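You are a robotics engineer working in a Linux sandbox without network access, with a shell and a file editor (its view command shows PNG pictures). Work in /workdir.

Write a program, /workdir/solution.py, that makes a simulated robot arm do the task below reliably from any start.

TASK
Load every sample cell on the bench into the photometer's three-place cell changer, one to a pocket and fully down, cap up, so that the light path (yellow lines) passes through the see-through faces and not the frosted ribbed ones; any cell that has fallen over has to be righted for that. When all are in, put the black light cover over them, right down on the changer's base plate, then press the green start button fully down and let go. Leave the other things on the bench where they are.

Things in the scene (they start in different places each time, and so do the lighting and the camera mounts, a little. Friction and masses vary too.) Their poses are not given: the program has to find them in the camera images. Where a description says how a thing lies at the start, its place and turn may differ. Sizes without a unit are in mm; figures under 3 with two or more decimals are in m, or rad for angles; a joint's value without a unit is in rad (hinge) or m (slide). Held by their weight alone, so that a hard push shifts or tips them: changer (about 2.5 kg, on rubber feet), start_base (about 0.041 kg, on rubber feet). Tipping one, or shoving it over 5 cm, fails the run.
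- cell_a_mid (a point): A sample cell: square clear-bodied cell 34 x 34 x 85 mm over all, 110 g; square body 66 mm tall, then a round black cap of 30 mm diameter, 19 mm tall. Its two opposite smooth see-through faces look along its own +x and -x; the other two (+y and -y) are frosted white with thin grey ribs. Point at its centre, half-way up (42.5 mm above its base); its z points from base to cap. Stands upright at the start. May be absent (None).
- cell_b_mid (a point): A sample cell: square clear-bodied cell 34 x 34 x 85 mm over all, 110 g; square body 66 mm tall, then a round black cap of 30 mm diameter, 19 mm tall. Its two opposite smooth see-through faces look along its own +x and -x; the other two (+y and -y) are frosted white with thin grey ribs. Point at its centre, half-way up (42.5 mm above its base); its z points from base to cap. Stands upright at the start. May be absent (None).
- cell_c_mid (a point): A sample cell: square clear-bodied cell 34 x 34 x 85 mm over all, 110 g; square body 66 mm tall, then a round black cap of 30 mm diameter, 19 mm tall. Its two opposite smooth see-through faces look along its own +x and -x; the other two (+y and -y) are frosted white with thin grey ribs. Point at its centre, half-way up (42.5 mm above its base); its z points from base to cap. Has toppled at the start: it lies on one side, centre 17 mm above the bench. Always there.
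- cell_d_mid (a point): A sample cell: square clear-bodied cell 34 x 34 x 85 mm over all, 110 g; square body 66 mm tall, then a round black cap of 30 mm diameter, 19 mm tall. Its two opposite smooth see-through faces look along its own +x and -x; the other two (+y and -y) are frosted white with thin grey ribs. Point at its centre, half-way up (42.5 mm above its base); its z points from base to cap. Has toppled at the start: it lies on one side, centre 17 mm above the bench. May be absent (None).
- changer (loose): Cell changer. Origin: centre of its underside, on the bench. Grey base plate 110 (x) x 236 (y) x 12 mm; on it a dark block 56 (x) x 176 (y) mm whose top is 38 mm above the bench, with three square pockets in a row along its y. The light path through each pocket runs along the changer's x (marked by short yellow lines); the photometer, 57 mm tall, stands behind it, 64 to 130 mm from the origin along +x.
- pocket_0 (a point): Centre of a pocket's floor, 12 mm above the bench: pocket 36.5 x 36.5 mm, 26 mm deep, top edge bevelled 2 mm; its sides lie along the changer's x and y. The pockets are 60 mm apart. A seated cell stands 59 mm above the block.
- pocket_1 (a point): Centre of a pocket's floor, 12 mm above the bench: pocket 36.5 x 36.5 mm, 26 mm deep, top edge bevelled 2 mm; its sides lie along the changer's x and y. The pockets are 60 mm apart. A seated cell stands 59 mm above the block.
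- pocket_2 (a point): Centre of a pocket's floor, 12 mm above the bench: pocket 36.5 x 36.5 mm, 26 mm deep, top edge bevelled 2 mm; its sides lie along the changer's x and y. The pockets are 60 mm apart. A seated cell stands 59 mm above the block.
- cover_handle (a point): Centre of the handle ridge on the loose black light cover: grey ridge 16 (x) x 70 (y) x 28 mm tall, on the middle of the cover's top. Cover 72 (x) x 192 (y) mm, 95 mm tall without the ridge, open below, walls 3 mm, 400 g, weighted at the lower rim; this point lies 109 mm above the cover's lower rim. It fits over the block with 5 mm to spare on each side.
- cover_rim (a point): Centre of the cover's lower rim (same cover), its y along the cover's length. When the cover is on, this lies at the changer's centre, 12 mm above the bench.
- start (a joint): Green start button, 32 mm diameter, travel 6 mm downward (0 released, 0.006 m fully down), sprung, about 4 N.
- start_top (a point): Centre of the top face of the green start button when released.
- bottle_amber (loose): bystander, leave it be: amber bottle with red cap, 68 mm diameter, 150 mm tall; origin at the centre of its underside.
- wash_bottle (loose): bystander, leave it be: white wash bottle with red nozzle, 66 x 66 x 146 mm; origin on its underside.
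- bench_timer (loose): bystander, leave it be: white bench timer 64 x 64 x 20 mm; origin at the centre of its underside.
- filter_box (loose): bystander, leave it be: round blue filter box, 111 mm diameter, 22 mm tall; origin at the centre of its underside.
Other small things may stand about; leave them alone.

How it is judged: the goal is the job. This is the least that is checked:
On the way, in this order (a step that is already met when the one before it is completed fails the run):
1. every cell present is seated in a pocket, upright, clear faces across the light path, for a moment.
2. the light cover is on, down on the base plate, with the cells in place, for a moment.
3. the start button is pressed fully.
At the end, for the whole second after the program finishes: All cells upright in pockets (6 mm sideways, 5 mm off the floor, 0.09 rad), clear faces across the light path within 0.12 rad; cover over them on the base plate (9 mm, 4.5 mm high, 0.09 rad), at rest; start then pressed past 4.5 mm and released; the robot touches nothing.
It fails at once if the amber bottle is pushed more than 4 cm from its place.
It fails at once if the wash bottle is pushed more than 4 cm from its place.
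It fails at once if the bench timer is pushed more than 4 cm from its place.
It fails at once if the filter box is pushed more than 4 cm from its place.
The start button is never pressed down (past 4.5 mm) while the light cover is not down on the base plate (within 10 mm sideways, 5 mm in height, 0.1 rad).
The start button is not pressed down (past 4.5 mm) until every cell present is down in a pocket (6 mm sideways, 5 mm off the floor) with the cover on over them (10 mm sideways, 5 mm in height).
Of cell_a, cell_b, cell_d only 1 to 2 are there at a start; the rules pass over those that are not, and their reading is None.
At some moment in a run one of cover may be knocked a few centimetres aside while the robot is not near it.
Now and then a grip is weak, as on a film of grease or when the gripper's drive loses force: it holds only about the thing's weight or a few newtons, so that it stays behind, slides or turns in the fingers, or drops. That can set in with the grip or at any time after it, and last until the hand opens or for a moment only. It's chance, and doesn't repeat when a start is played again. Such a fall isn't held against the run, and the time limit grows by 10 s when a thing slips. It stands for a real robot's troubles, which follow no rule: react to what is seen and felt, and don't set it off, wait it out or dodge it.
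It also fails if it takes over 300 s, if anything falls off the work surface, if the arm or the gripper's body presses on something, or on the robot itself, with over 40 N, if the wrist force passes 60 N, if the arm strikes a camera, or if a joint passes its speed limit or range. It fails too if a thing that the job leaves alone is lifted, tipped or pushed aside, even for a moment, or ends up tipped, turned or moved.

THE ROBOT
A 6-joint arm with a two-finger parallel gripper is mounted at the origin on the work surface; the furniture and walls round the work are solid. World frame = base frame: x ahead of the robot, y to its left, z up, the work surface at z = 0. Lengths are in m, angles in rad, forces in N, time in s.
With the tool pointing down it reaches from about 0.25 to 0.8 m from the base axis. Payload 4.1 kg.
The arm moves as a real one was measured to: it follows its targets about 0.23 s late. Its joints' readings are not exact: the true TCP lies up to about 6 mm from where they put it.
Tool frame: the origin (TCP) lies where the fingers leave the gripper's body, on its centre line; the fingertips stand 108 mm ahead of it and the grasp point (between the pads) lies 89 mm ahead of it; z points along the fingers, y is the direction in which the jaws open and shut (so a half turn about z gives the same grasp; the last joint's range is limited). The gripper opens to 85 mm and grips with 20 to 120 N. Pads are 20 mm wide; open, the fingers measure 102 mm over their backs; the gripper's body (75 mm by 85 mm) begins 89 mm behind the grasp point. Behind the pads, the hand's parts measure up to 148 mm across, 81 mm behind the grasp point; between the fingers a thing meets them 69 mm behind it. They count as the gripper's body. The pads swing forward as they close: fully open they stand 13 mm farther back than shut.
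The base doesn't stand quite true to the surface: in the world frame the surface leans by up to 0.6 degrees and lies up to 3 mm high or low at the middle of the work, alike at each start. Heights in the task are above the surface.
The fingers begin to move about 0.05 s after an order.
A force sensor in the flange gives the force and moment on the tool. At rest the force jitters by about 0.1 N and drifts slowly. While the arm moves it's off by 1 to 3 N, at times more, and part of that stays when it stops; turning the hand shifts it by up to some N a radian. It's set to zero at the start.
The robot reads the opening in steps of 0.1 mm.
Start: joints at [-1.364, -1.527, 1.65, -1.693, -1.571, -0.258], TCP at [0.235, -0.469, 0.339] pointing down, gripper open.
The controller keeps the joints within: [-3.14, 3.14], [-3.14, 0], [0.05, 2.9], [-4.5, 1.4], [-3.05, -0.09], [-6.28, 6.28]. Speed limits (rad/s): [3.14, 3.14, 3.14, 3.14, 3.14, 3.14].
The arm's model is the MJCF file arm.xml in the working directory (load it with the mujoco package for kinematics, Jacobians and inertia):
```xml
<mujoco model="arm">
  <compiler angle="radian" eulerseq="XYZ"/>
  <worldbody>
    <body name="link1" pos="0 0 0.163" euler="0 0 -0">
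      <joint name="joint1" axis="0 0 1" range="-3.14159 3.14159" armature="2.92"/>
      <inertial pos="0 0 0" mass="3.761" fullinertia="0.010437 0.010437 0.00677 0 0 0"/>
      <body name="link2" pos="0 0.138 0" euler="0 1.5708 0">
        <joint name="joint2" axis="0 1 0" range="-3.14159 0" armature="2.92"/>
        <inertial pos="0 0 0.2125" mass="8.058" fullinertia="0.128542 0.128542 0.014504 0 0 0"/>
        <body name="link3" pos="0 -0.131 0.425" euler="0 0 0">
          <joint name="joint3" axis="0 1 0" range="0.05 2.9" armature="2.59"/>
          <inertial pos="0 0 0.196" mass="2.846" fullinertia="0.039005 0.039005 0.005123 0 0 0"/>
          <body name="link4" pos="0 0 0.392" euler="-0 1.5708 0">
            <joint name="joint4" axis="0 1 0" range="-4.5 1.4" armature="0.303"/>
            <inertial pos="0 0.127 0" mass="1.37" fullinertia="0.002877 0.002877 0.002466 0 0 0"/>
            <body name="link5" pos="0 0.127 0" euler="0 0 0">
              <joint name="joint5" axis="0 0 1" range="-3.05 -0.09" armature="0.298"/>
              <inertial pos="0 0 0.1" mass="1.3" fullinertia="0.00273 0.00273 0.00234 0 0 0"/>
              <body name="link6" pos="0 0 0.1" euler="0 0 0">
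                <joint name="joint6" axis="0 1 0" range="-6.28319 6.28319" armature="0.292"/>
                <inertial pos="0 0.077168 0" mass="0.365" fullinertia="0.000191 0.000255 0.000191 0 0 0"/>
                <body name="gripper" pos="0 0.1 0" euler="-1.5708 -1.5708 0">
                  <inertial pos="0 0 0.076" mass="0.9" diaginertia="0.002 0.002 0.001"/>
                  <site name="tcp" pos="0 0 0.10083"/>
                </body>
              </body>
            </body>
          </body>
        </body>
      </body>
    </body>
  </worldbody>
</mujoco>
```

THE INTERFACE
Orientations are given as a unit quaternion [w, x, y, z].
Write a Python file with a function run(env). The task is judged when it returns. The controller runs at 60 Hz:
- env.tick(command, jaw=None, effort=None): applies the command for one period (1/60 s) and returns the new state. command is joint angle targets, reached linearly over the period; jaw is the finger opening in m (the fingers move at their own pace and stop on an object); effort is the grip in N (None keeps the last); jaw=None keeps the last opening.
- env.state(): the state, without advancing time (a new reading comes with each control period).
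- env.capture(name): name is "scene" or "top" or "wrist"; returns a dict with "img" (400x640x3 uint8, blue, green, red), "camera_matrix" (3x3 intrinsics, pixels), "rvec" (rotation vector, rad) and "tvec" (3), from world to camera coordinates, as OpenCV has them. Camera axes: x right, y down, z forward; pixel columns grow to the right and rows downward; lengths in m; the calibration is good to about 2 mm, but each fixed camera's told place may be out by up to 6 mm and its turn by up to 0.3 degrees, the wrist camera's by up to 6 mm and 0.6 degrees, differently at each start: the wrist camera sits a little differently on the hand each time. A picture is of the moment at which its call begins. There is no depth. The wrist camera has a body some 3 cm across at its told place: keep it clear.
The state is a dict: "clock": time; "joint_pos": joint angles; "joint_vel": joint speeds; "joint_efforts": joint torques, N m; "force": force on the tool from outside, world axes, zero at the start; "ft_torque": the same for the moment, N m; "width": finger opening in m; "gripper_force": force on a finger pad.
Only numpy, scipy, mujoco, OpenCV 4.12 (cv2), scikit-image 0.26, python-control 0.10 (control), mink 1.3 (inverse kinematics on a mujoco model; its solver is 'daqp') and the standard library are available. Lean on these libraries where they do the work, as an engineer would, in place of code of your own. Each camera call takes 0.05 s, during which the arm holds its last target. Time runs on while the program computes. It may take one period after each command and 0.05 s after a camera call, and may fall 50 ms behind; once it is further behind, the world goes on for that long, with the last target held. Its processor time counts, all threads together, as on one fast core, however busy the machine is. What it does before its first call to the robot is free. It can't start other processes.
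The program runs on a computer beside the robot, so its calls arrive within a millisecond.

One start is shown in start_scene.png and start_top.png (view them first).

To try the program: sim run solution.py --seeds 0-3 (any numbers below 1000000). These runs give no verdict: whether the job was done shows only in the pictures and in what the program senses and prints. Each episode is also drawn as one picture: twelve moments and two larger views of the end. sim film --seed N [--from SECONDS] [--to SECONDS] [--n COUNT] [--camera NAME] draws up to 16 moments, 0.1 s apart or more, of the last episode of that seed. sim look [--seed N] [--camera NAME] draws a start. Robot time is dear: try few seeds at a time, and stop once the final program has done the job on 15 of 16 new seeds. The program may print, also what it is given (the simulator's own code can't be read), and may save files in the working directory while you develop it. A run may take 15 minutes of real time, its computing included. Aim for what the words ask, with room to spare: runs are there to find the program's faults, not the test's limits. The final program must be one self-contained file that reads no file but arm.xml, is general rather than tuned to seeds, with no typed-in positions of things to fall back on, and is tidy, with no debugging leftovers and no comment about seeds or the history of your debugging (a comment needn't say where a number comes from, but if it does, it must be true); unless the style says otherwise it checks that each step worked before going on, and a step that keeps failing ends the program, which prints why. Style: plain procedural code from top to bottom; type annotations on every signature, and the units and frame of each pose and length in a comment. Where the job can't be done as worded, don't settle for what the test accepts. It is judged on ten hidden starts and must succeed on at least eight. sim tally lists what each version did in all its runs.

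View /workdir/start_scene.png

View /workdir/start_top.png

```bash
cd /workdir; ls -la; cat arm.xml | head -5; sim --help; nproc; python -V
```

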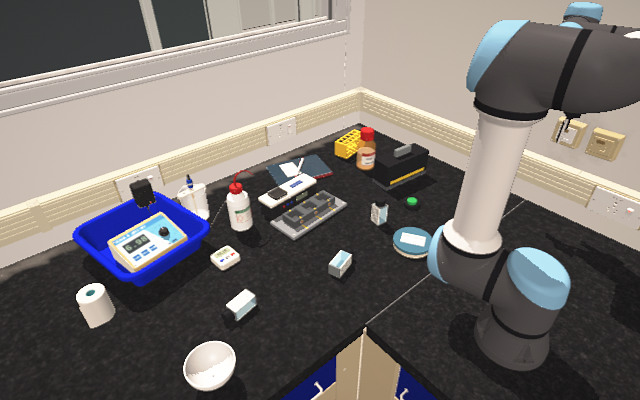

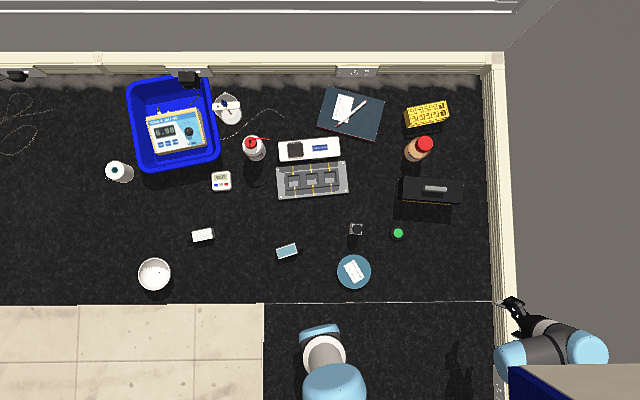

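```text
total 740
drwxr-xr-x  3 agent agent   4096 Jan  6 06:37 .
drwxr-xr-x 23 root  root    4096 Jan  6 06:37 ..
-rw-r--r--  1 agent agent   1909 Jan  1  1970 arm.xml
drwxr-xr-x  2 agent agent   4096 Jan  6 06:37 pics
-rw-r--r--  1 agent agent 353199 Jan  1  1970 start_scene.png
-rw-r--r--  1 agent agent 384294 Jan  1  1970 start_top.png
<mujoco model="arm">
  <compiler angle="radian" eulerseq="XYZ"/>
  <worldbody>
    <body name="link1" pos="0 0 0.163" euler="0 0 -0">
      <joint name="joint1" axis="0 0 1" range="-3.14159 3.14159" armature="2.92"/>
usage: sim [-h] {run,look,film,tally} ...

positional arguments:
  {run,look,film,tally}

options:
  -h, --help            show this help message and exit
4
Python 3.13.15
```

```bash
cd /workdir; for c in run look film tally; do sim $c --help; done; ls pics; sim look --seed 1 --camera top; sim look --seed 2; sim look --seed 1 --camera wrist; ls pics
```

```text
usage: sim run [-h] [--seeds SEEDS] [--film] program

positional arguments:
  program

options:
  -h, --help     show this help message and exit
  --seeds SEEDS
  --film
usage: sim look [-h] [--seed SEED] [--camera CAMERA]

options:
  -h, --help       show this help message and exit
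  --seed SEED
  --camera CAMERA
usage: sim film [-h] [--seed SEED] [--from START] [--to STOP] [--n N]
                [--camera CAMERA]

options:
  -h, --help       show this help message and exit
  --seed SEED
  --from START
  --to STOP
  --n N
  --camera CAMERA
usage: sim tally [-h] [program]

positional arguments:
  program

options:
  -h, --help  show this help message and exit
picture: /workdir/pics/look_1.png
picture: /workdir/pics/look_2.png
picture: /workdir/pics/look_3.png
look_1.png
look_2.png
look_3.png
```

View /workdir/pics/look_1.png

View /workdir/pics/look_2.png

View /workdir/pics/look_3.png

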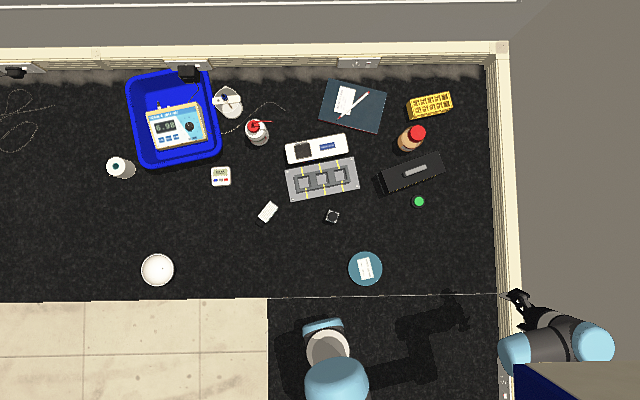

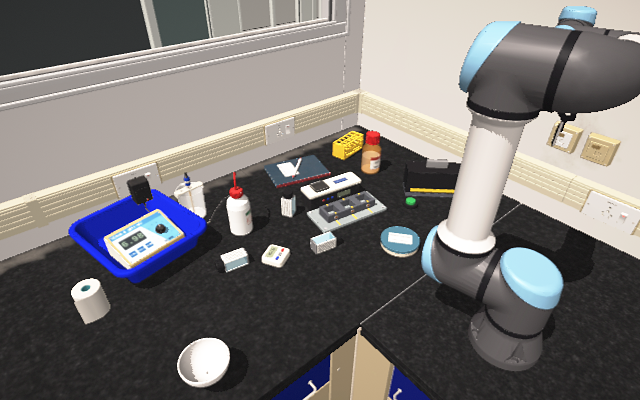

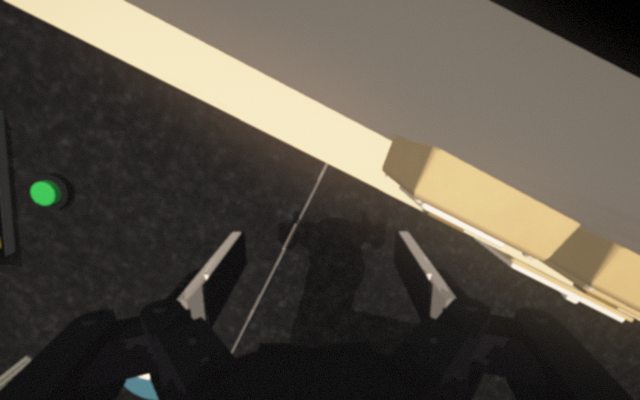

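```bash
cd /workdir; mkdir -p dev data; for s in $(seq 3 18); do p=$(sim look --seed $s --camera top | awk '{print $2}'); cp $p data/look_top_$s.png; done
python - <<'E'
import cv2,numpy as np
ims=[cv2.imread(f'data/look_top_{s}.png')[60:320,110:530] for s in range(3,19)]
cv2.imwrite('dev/m.png',np.vstack([np.hstack(ims[i*4:i*4+4]) for i in range(4)]))
E
cat > dev/p0.py <<'E'
import numpy as np, pickle, cv2
def run(env):
    s=env.state(); print(s)
    d={'s':s}
    for n in ['scene','top','wrist']:
        c=env.capture(n); d[n]=c
        R=cv2.Rodrigues(np.array(c['rvec']))[0]
        print(n,c['camera_matrix'],R,-R.T@np.array(c['tvec']))
    pickle.dump(d,open('/workdir/data/p0.pkl','wb'))
E
sim run dev/p0.py --seeds 0
```

View /workdir/dev/m.png

```text
seed 0: ran (1.45 s)
  peaks (forces smoothed over 0.04 s; joint_speed as a share of its limit): {'wrist_N': 0.02, 'joint_speed': 0.0}
  printed:
    {'clock': 0.0, 'joint_pos': array([-1.364112, -1.527108,  1.649628, -1.6932  , -1.5708  , -0.258144]), 'joint_vel': array([ 0.00200987, -0.00081372, -0.00277542, -0.00112631, -0.00214172,
            0.00010055]), 'joint_efforts': array([-2.33103533e-01, -2.43173984e+01, -2.29843645e+01, -2.58619678e+00,
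           -2.23560638e-02,  2.23506381e-02]), 'force': array([0., 0., 0.]), 'ft_torque': array([-4.67192297e-05, -6.57354488e-04,  3.97640566e-04]), 'gripper_force': 0.0, 'width': 0.085376}
    scene [[402.24490207   0.         319.77933291]
     [  0.         402.24490207 198.68845044]
     [  0.           0.           1.        ]] [[-0.66685542 -0.74449269 -0.03216347]
     [-0.41562859  0.40741693 -0.81318161]
     [ 0.6185117  -0.5289065  -0.58112063]] [-0.15715564  0.66862688  0.77273757]
    top [[421.74563483   0.         314.55437989]
     [  0.         421.74563483 191.40395309]
     [  0.           0.           1.        ]] [[ 0.00267719 -0.99998684 -0.00437529]
     [-0.99445419 -0.00220232 -0.10514759]
     [ 0.10513658  0.00463253 -0.994447  ]] [0.46756592 0.07054808 1.3998796 ]
    wrist [[324.50030908   0.         326.24988383]
     [  0.         324.50030908 195.77165475]
     [  0.           0.           1.        ]] [[-8.94404840e-01 -4.47258295e-01 -2.66604819e-05]
     [-4.34983724e-01  8.69844892e-01  2.32720914e-01]
     [-1.04063169e-01  2.08158308e-01 -9.72543560e-01]] [ 0.26721894 -0.53001081  0.41967518]
1 run
```

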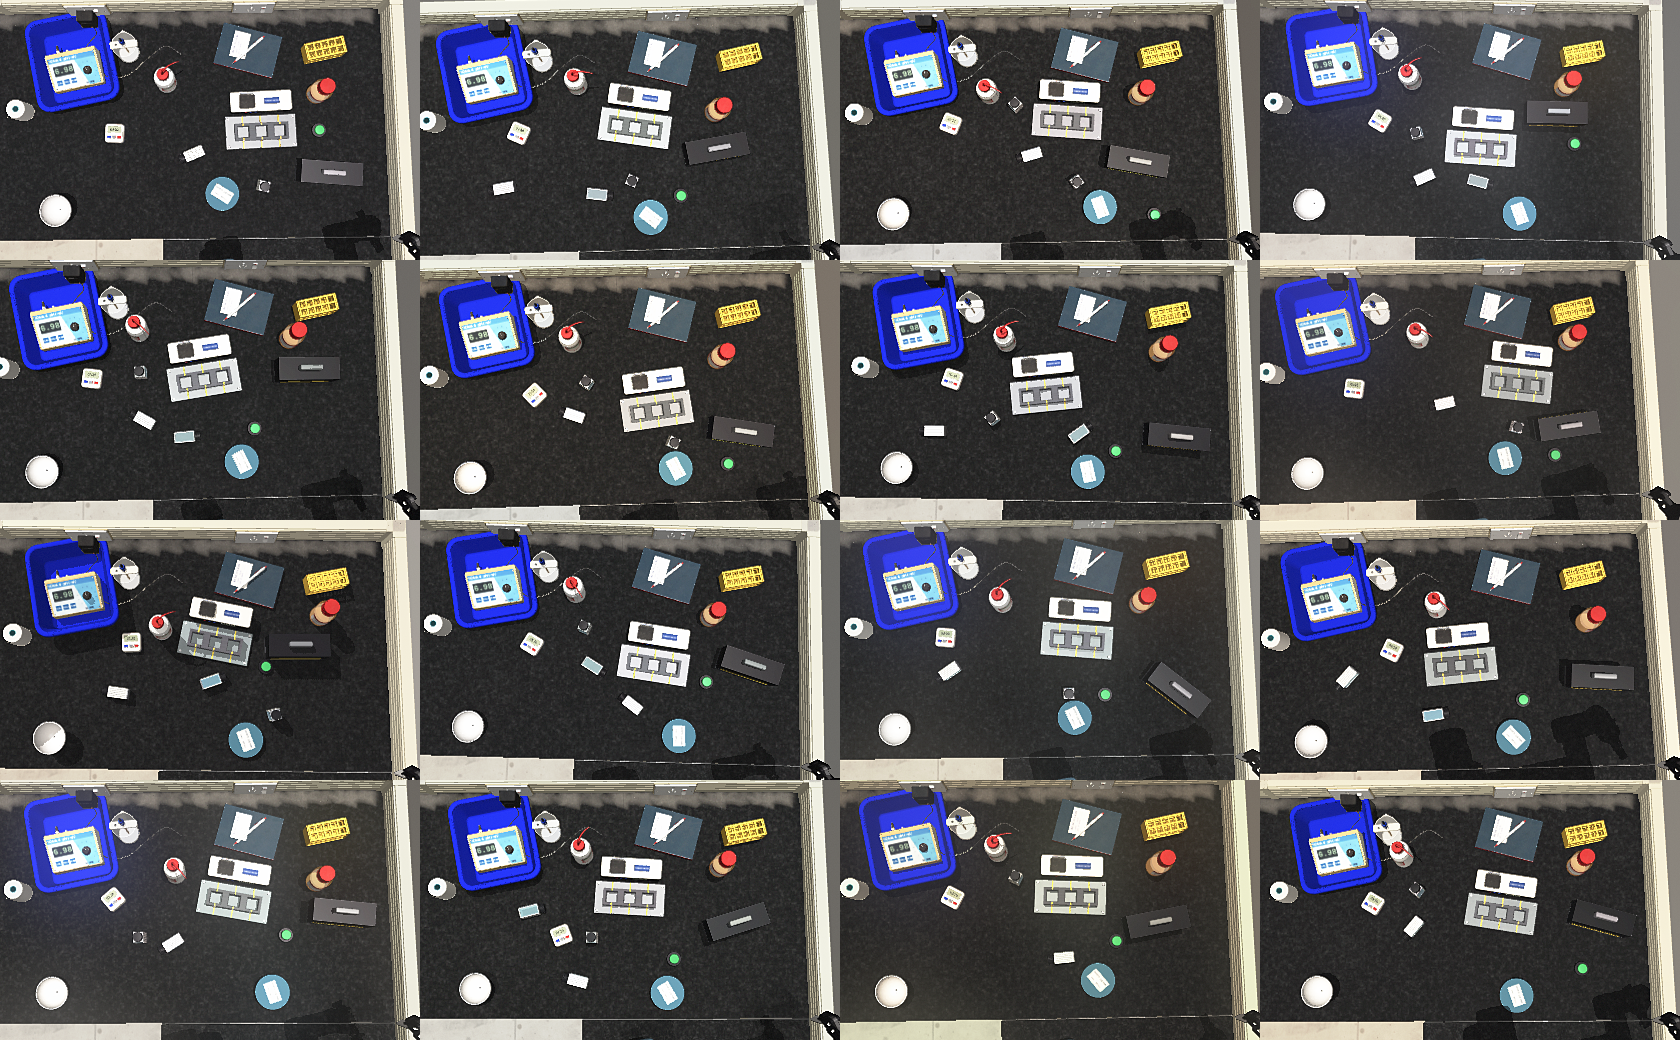

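```bash
cd /workdir; cat > dev/p1.py <<'E'
import numpy as np, pickle, cv2, mujoco, time
from scipy.spatial.transform import Rotation as Rot
M=mujoco.MjModel.from_xml_path('arm.xml'); D=mujoco.MjData(M)
def fk(q):
    D.qpos[:]=q; mujoco.mj_kinematics(M,D); T=np.eye(4); T[:3,:3]=D.site_xmat[0].reshape(3,3); T[:3,3]=D.site_xpos[0]; return T
def ik(T,q):
    q=q.copy(); J=np.zeros((6,6))
    for i in range(100):
        C=fk(q); mujoco.mj_comPos(M,D); mujoco.mj_jacSite(M,D,J[:3],J[3:],0)
        e=np.r_[T[:3,3]-C[:3,3],Rot.from_matrix(T[:3,:3]@C[:3,:3].T).as_rotvec()]
        if np.linalg.norm(e)<1e-7:break
        d=np.linalg.solve(J.T@J+1e-6*np.eye(6),J.T@e); q+=d/max(1,np.abs(d).max()/.3)
    return q
def down(p,yaw):
    T=np.eye(4); T[:3,:3]=Rot.from_euler('z',yaw).as_matrix()@np.diag([1,-1,-1]); T[:3,3]=p; return T
def run(env):
    s=env.state(); q=s['joint_pos'].copy(); out=[]; log=[]
    print(fk(q))
    def cap(n):
        s=env.state(); c=env.capture(n); c['name']=n; c['s']=s; c['T']=fk(s['joint_pos']); out.append(c); return c
    for n in ['scene','top','wrist']: c=cap(n)
    E=np.eye(4);E[:3,:3]=cv2.Rodrigues(np.array(c['rvec']))[0];E[:3,3]=np.ravel(c['tvec']); X=np.linalg.inv(E@c['T']); print(X)
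    side=0 if X[0,3]>0 else np.pi
    def go(q1,jaw=None):
        nonlocal q
        n=int(60*max(.6,np.abs(q1-q).max()/1.0*1.5))
        for i in range(1,n+50):
            t=min(1,i/n); u=t**3*(10-15*t+6*t*t); c=q+(q1-q)*u; s=env.tick(c,jaw); log.append((c,s))
        q=q1
    for p,y in [((.45,-.3,.38),0),((.5,-.25,.33),0),((.5,.05,.33),0),((.5,.35,.33),0),((.4,.35,.3),0),((.4,.05,.3),0),((.58,.05,.3),0),((.62,.12,.3),-1.57),((.62,.0,.3),1.57),((.66,.06,.3),3.0),((.5,0,.3),1.5),((.45,.0,.26),0)]:
        go(ik(down(p,y+side),q)); cap('wrist'); print(q.round(2))
    go(q,0.034); cap('wrist'); go(q,0.0); cap('wrist'); cap('top'); cap('scene')
    import hashlib
    k=hashlib.md5(out[0]['img'].tobytes()).hexdigest()[:4]
    pickle.dump((out,log),open(f'/workdir/data/p1_{k}.pkl','wb')); print(k)
E
sim run dev/p1.py --seeds 0
```

```text
seed 0: ran (33.98 s)
  peaks (forces smoothed over 0.04 s; joint_speed as a share of its limit): {'wrist_N': 2.51, 'joint_speed': 0.39}
  printed:
    [[ 4.48272632e-01 -8.93896888e-01 -3.22582055e-05  2.35314526e-01]
     [-8.93896881e-01 -4.48272632e-01  1.18640636e-04 -4.69297670e-01]
     [-1.20512966e-04 -2.43478409e-05 -9.99999992e-01  3.38842838e-01]
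     [ 0.00000000e+00  0.00000000e+00  0.00000000e+00  1.00000000e+00]]
    [[-1.12241321e-03 -9.72566308e-01 -2.32623121e-01  6.85598730e-02]
     [ 9.99999370e-01 -1.08693267e-03 -2.80704689e-04 -1.29582875e-03]
     [ 2.01582527e-05 -2.32623289e-01  9.72566915e-01 -8.08274808e-02]
     [ 0.00000000e+00  0.00000000e+00  0.00000000e+00  1.00000000e+00]]
    [-0.84 -1.5   1.51 -1.59 -1.57 -0.84]
    [-0.71 -1.44  1.58 -1.71 -1.57 -0.71]
    [-0.17 -1.58  1.73 -1.72 -1.57 -0.17]
    [ 0.39 -1.32  1.43 -1.68 -1.57  0.39]
    [ 0.46 -1.5   1.72 -1.79 -1.57  0.46]
    [-0.21 -1.82  2.01 -1.76 -1.57 -0.21]
    [-0.15 -1.38  1.58 -1.77 -1.57 -0.15]
    [-0.02 -1.26  1.43 -1.74 -1.57  1.55]
    [-0.22 -1.29  1.46 -1.75 -1.57 -1.79]
    [-0.11 -1.18  1.32 -1.71 -1.57 -3.11]
    [-0.27 -1.57  1.8  -1.8  -1.57 -1.77]
    [-0.3  -1.67  1.99 -1.9  -1.57 -0.3 ]
    ba2c
seed 0 drawn, picture: /workdir/pics/film_2_0.png
1 run
```

```bash
cd /workdir; python - <<'E'
import pickle,cv2,numpy as np
out,log=pickle.load(open('data/p1_ba2c.pkl','rb'))
ims=[c['img'] for c in out]
a=ims[:2]+ims[3:7]; b=ims[7:13]; c=ims[13:19]
for n,x in zip('abc',(a,b,c)): cv2.imwrite(f'dev/{n}.png',np.vstack([np.hstack(x[i*2:i*2+2]) for i in range(3)]))
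for c in out:
  if c['name']=='wrist':
    E=np.eye(4);E[:3,:3]=cv2.Rodrigues(np.array(c['rvec']))[0];E[:3,3]=np.ravel(c['tvec']); X=np.linalg.inv(E@c['T']); print(X[:3,3].round(4),cv2.Rodrigues(X[:3,:3])[0].ravel().round(4),c['s']['force'].round(2),c['s']['width'])
cmd=np.array([l[0] for l in log]);q=np.array([l[1]['joint_pos'] for l in log])
for lag in range(8,20): print(lag,np.abs(cmd[:-lag]-q[lag:]).max().round(4))
print((cmd-q)[150:200:3].round(4))
E
```

View /workdir/dev/a.png

View /workdir/dev/b.png

View /workdir/dev/c.png

```text
[ 0.0686 -0.0013 -0.0808] [-0.1842 -0.1845  1.564 ] [-0.01 -0.11  0.05] 0.085376
[ 0.0686 -0.0013 -0.0808] [-0.1842 -0.1845  1.564 ] [-6.36 -2.33 -0.57] 0.085376
[ 0.0686 -0.0013 -0.0808] [-0.1842 -0.1844  1.564 ] [-6.16 -2.4  -0.22] 0.085376
[ 0.0686 -0.0013 -0.0808] [-0.1842 -0.1844  1.564 ] [-6.5  -2.47 -0.08] 0.085376
[ 0.0686 -0.0013 -0.0808] [-0.1842 -0.1844  1.5641] [-6.28 -2.49 -0.11] 0.085376
[ 0.0686 -0.0013 -0.0808] [-0.1842 -0.1844  1.564 ] [-5.65 -2.02 -0.32] 0.085376
[ 0.0686 -0.0013 -0.0808] [-0.1843 -0.1844  1.564 ] [-6.64 -2.62  0.23] 0.085376
[ 0.0686 -0.0013 -0.0808] [-0.1842 -0.1845  1.5641] [-6.93 -2.14 -0.3 ] 0.085376
[ 0.0686 -0.0013 -0.0809] [-0.1842 -0.1845  1.564 ] [ 2.28 -1.46 -0.2 ] 0.085376
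[ 0.0685 -0.0013 -0.0808] [-0.1843 -0.1844  1.5641] [ -4.92 -10.73   0.04] 0.085376
[ 0.0686 -0.0013 -0.0808] [-0.1843 -0.1845  1.564 ] [  2.88 -11.08  -0.14] 0.085376
[ 0.0686 -0.0013 -0.0808] [-0.1843 -0.1844  1.564 ] [ -5.22 -11.07   0.31] 0.085376
[ 0.0686 -0.0013 -0.0808] [-0.1842 -0.1844  1.564 ] [-6.22 -2.49  0.11] 0.085376
[ 0.0686 -0.0013 -0.0808] [-0.1842 -0.1844  1.564 ] [-6.16 -2.32  0.25] 0.034048
[ 0.0686 -0.0013 -0.0808] [-0.1842 -0.1845  1.564 ] [-6.09 -2.41  0.03] 0.0
8 0.1059
9 0.0852
10 0.0646
11 0.0496
12 0.0396
13 0.0321
14 0.046
15 0.0614
16 0.0776
17 0.0943
18 0.112
19 0.1299
[[ 0.0059  0.0023  0.0031 -0.0058 -0.      0.0062]
 [ 0.0039  0.0015  0.002  -0.0038 -0.      0.0041]
 [ 0.0025  0.001   0.0013 -0.0025 -0.      0.0027]
 [ 0.0016  0.0006  0.0008 -0.0016 -0.      0.0017]
 [ 0.001   0.0004  0.0006 -0.0011 -0.      0.0011]
 [ 0.0007  0.0002  0.0003 -0.0007  0.      0.0007]
 [ 0.0004  0.0001  0.0002 -0.0004 -0.      0.0005]
 [ 0.0003  0.0001  0.0001 -0.0003  0.      0.0003]
 [ 0.0002  0.0001  0.0001 -0.0002 -0.      0.0002]
 [ 0.0001  0.0001  0.0001 -0.0001 -0.      0.0001]
 [ 0.      0.      0.     -0.0001  0.      0.0001]
 [ 0.     -0.      0.     -0.      0.      0.    ]
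 [ 0.0001  0.      0.     -0.      0.      0.0001]
 [ 0.0027 -0.0007  0.0007 -0.0001 -0.      0.0027]
 [ 0.0131 -0.0033  0.0036 -0.0002  0.      0.013 ]
 [ 0.0334 -0.0085  0.0091 -0.0005  0.0001  0.0333]
 [ 0.0631 -0.0161  0.0171 -0.001   0.0001  0.0627]]
```

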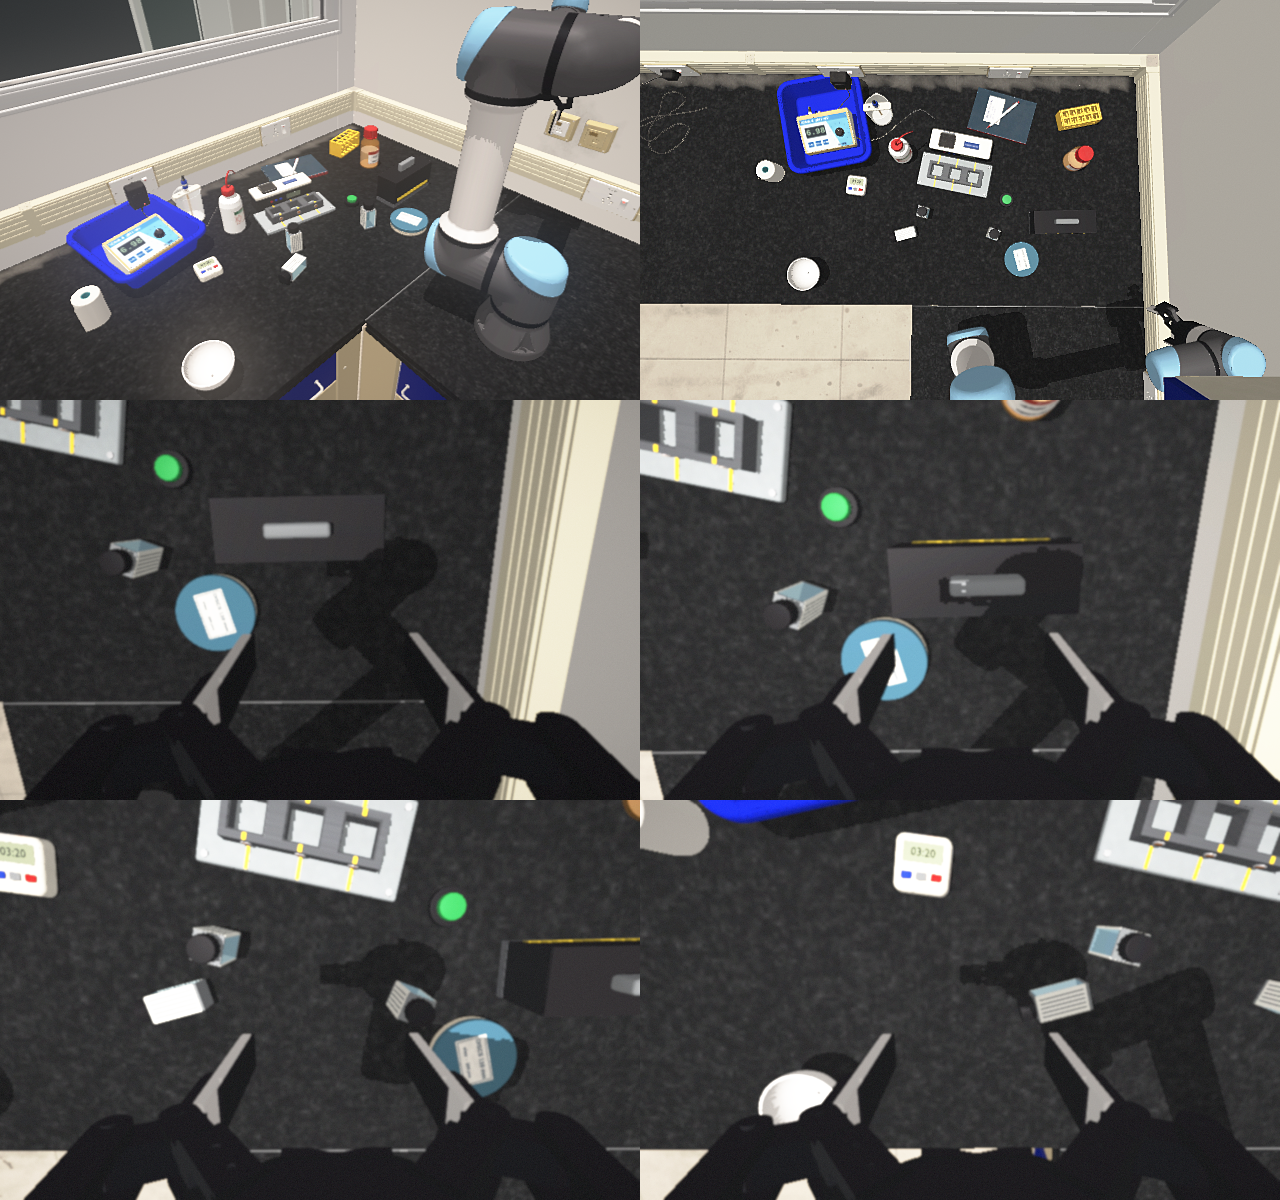

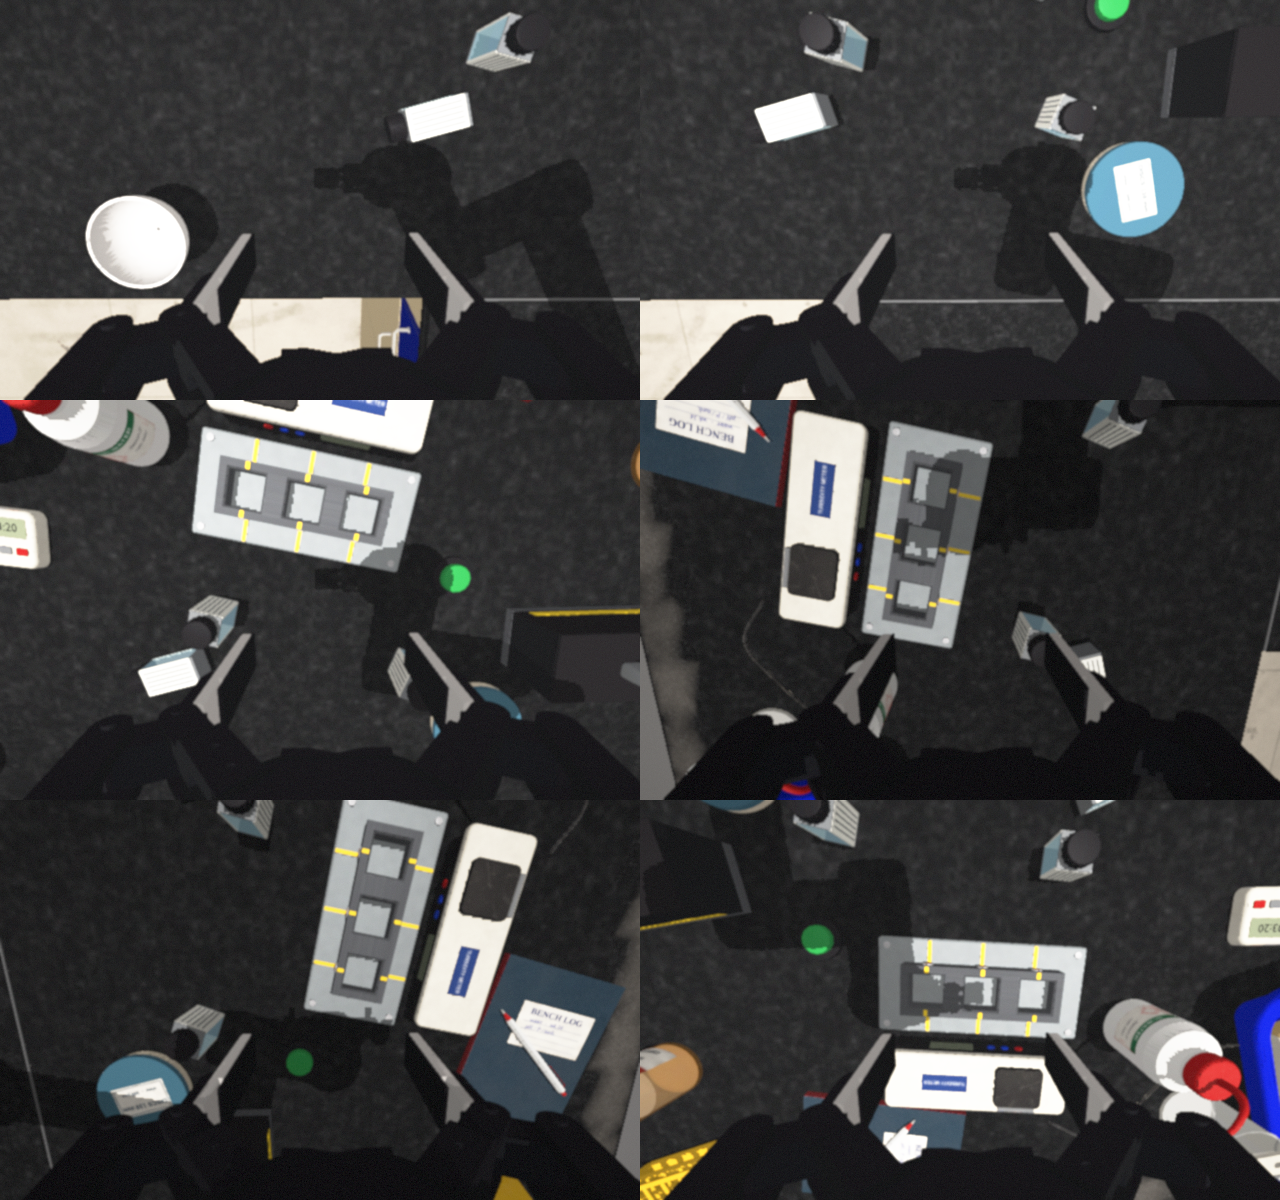

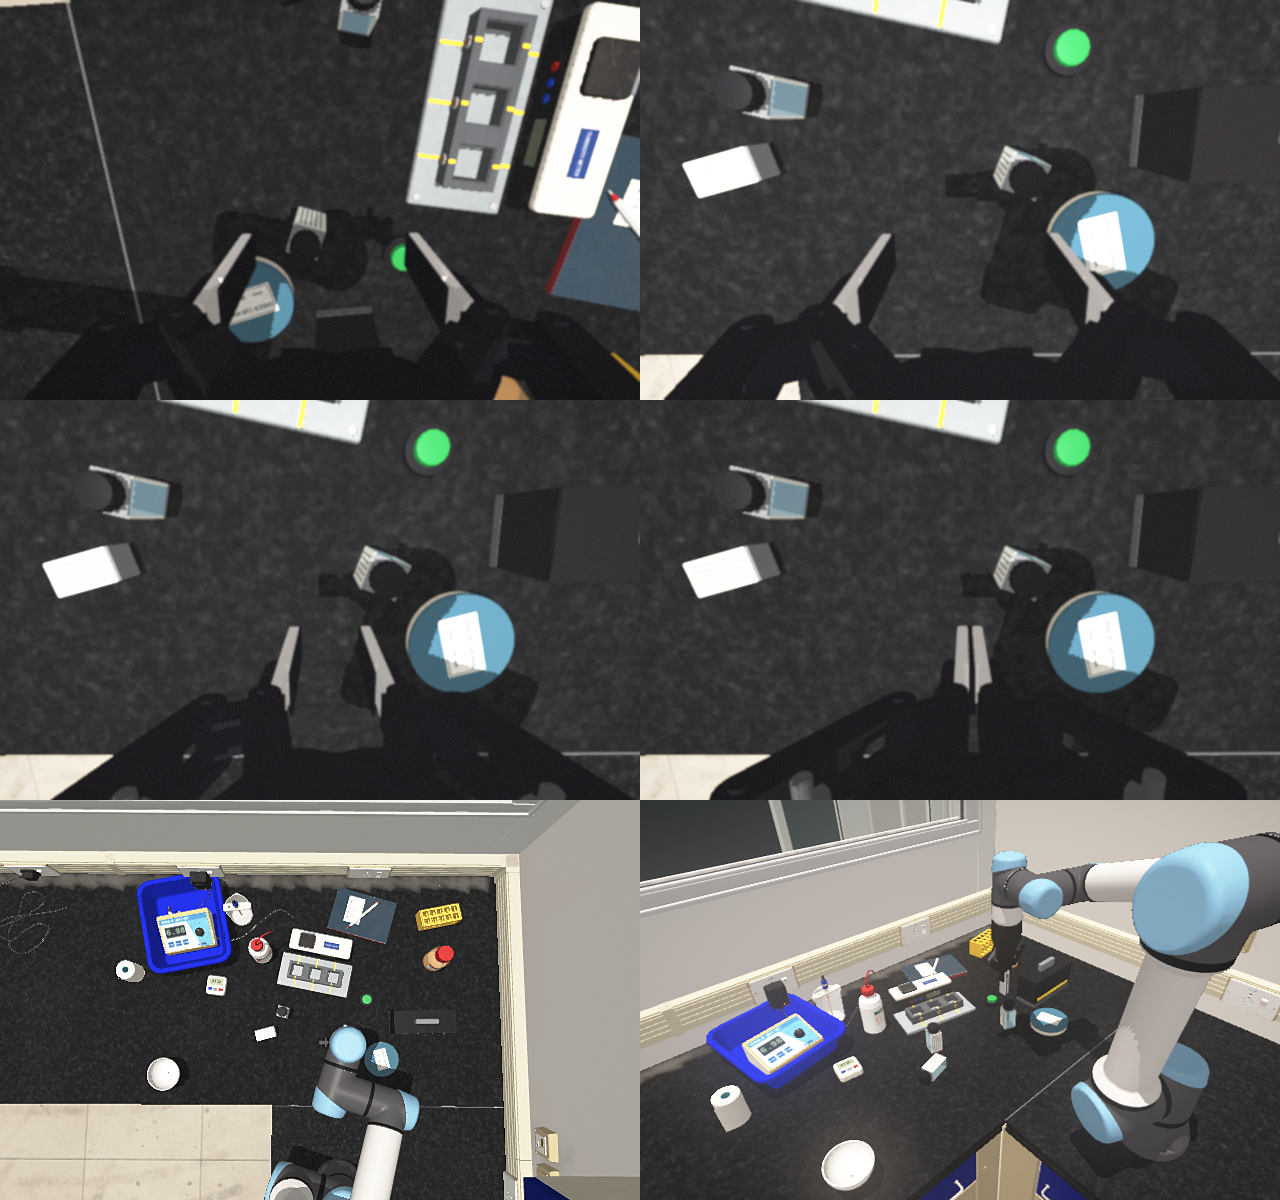

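```bash
cd /workdir; python - <<'E'
import pickle,cv2,numpy as np
out,log=pickle.load(open('data/p1_ba2c.pkl','rb'))
ims=[c['img'] for c in out]
def z(i,u,v,r=50): 
    im=cv2.copyMakeBorder(ims[i],100,100,100,100,0); return cv2.resize(im[v+100-r:v+100+r,u+100-r:u+100+r],(400,400),interpolation=cv2.INTER_CUBIC)
L=[z(4,160,205),z(5,212,145),z(5,180,200),z(6,480,145),z(6,420,200),z(7,505,45),z(7,430,115),z(14,130,95),z(14,380,170),z(0,294,250,35),z(0,370,215,35),z(1,915,222,30) if 0 else z(1,275,222,30)]
cv2.imwrite('dev/a.png',np.vstack([np.hstack(L[i*4:i*4+4]) for i in range(3)]))
cv2.imwrite('dev/b.png',np.vstack([cv2.resize(ims[9][10:190,170:450],None,fx=4,fy=4,interpolation=cv2.INTER_CUBIC),cv2.resize(ims[1][120:250,260:540],None,fx=4,fy=4,interpolation=cv2.INTER_CUBIC)]))
E
```

View /workdir/dev/a.png

View /workdir/dev/b.png

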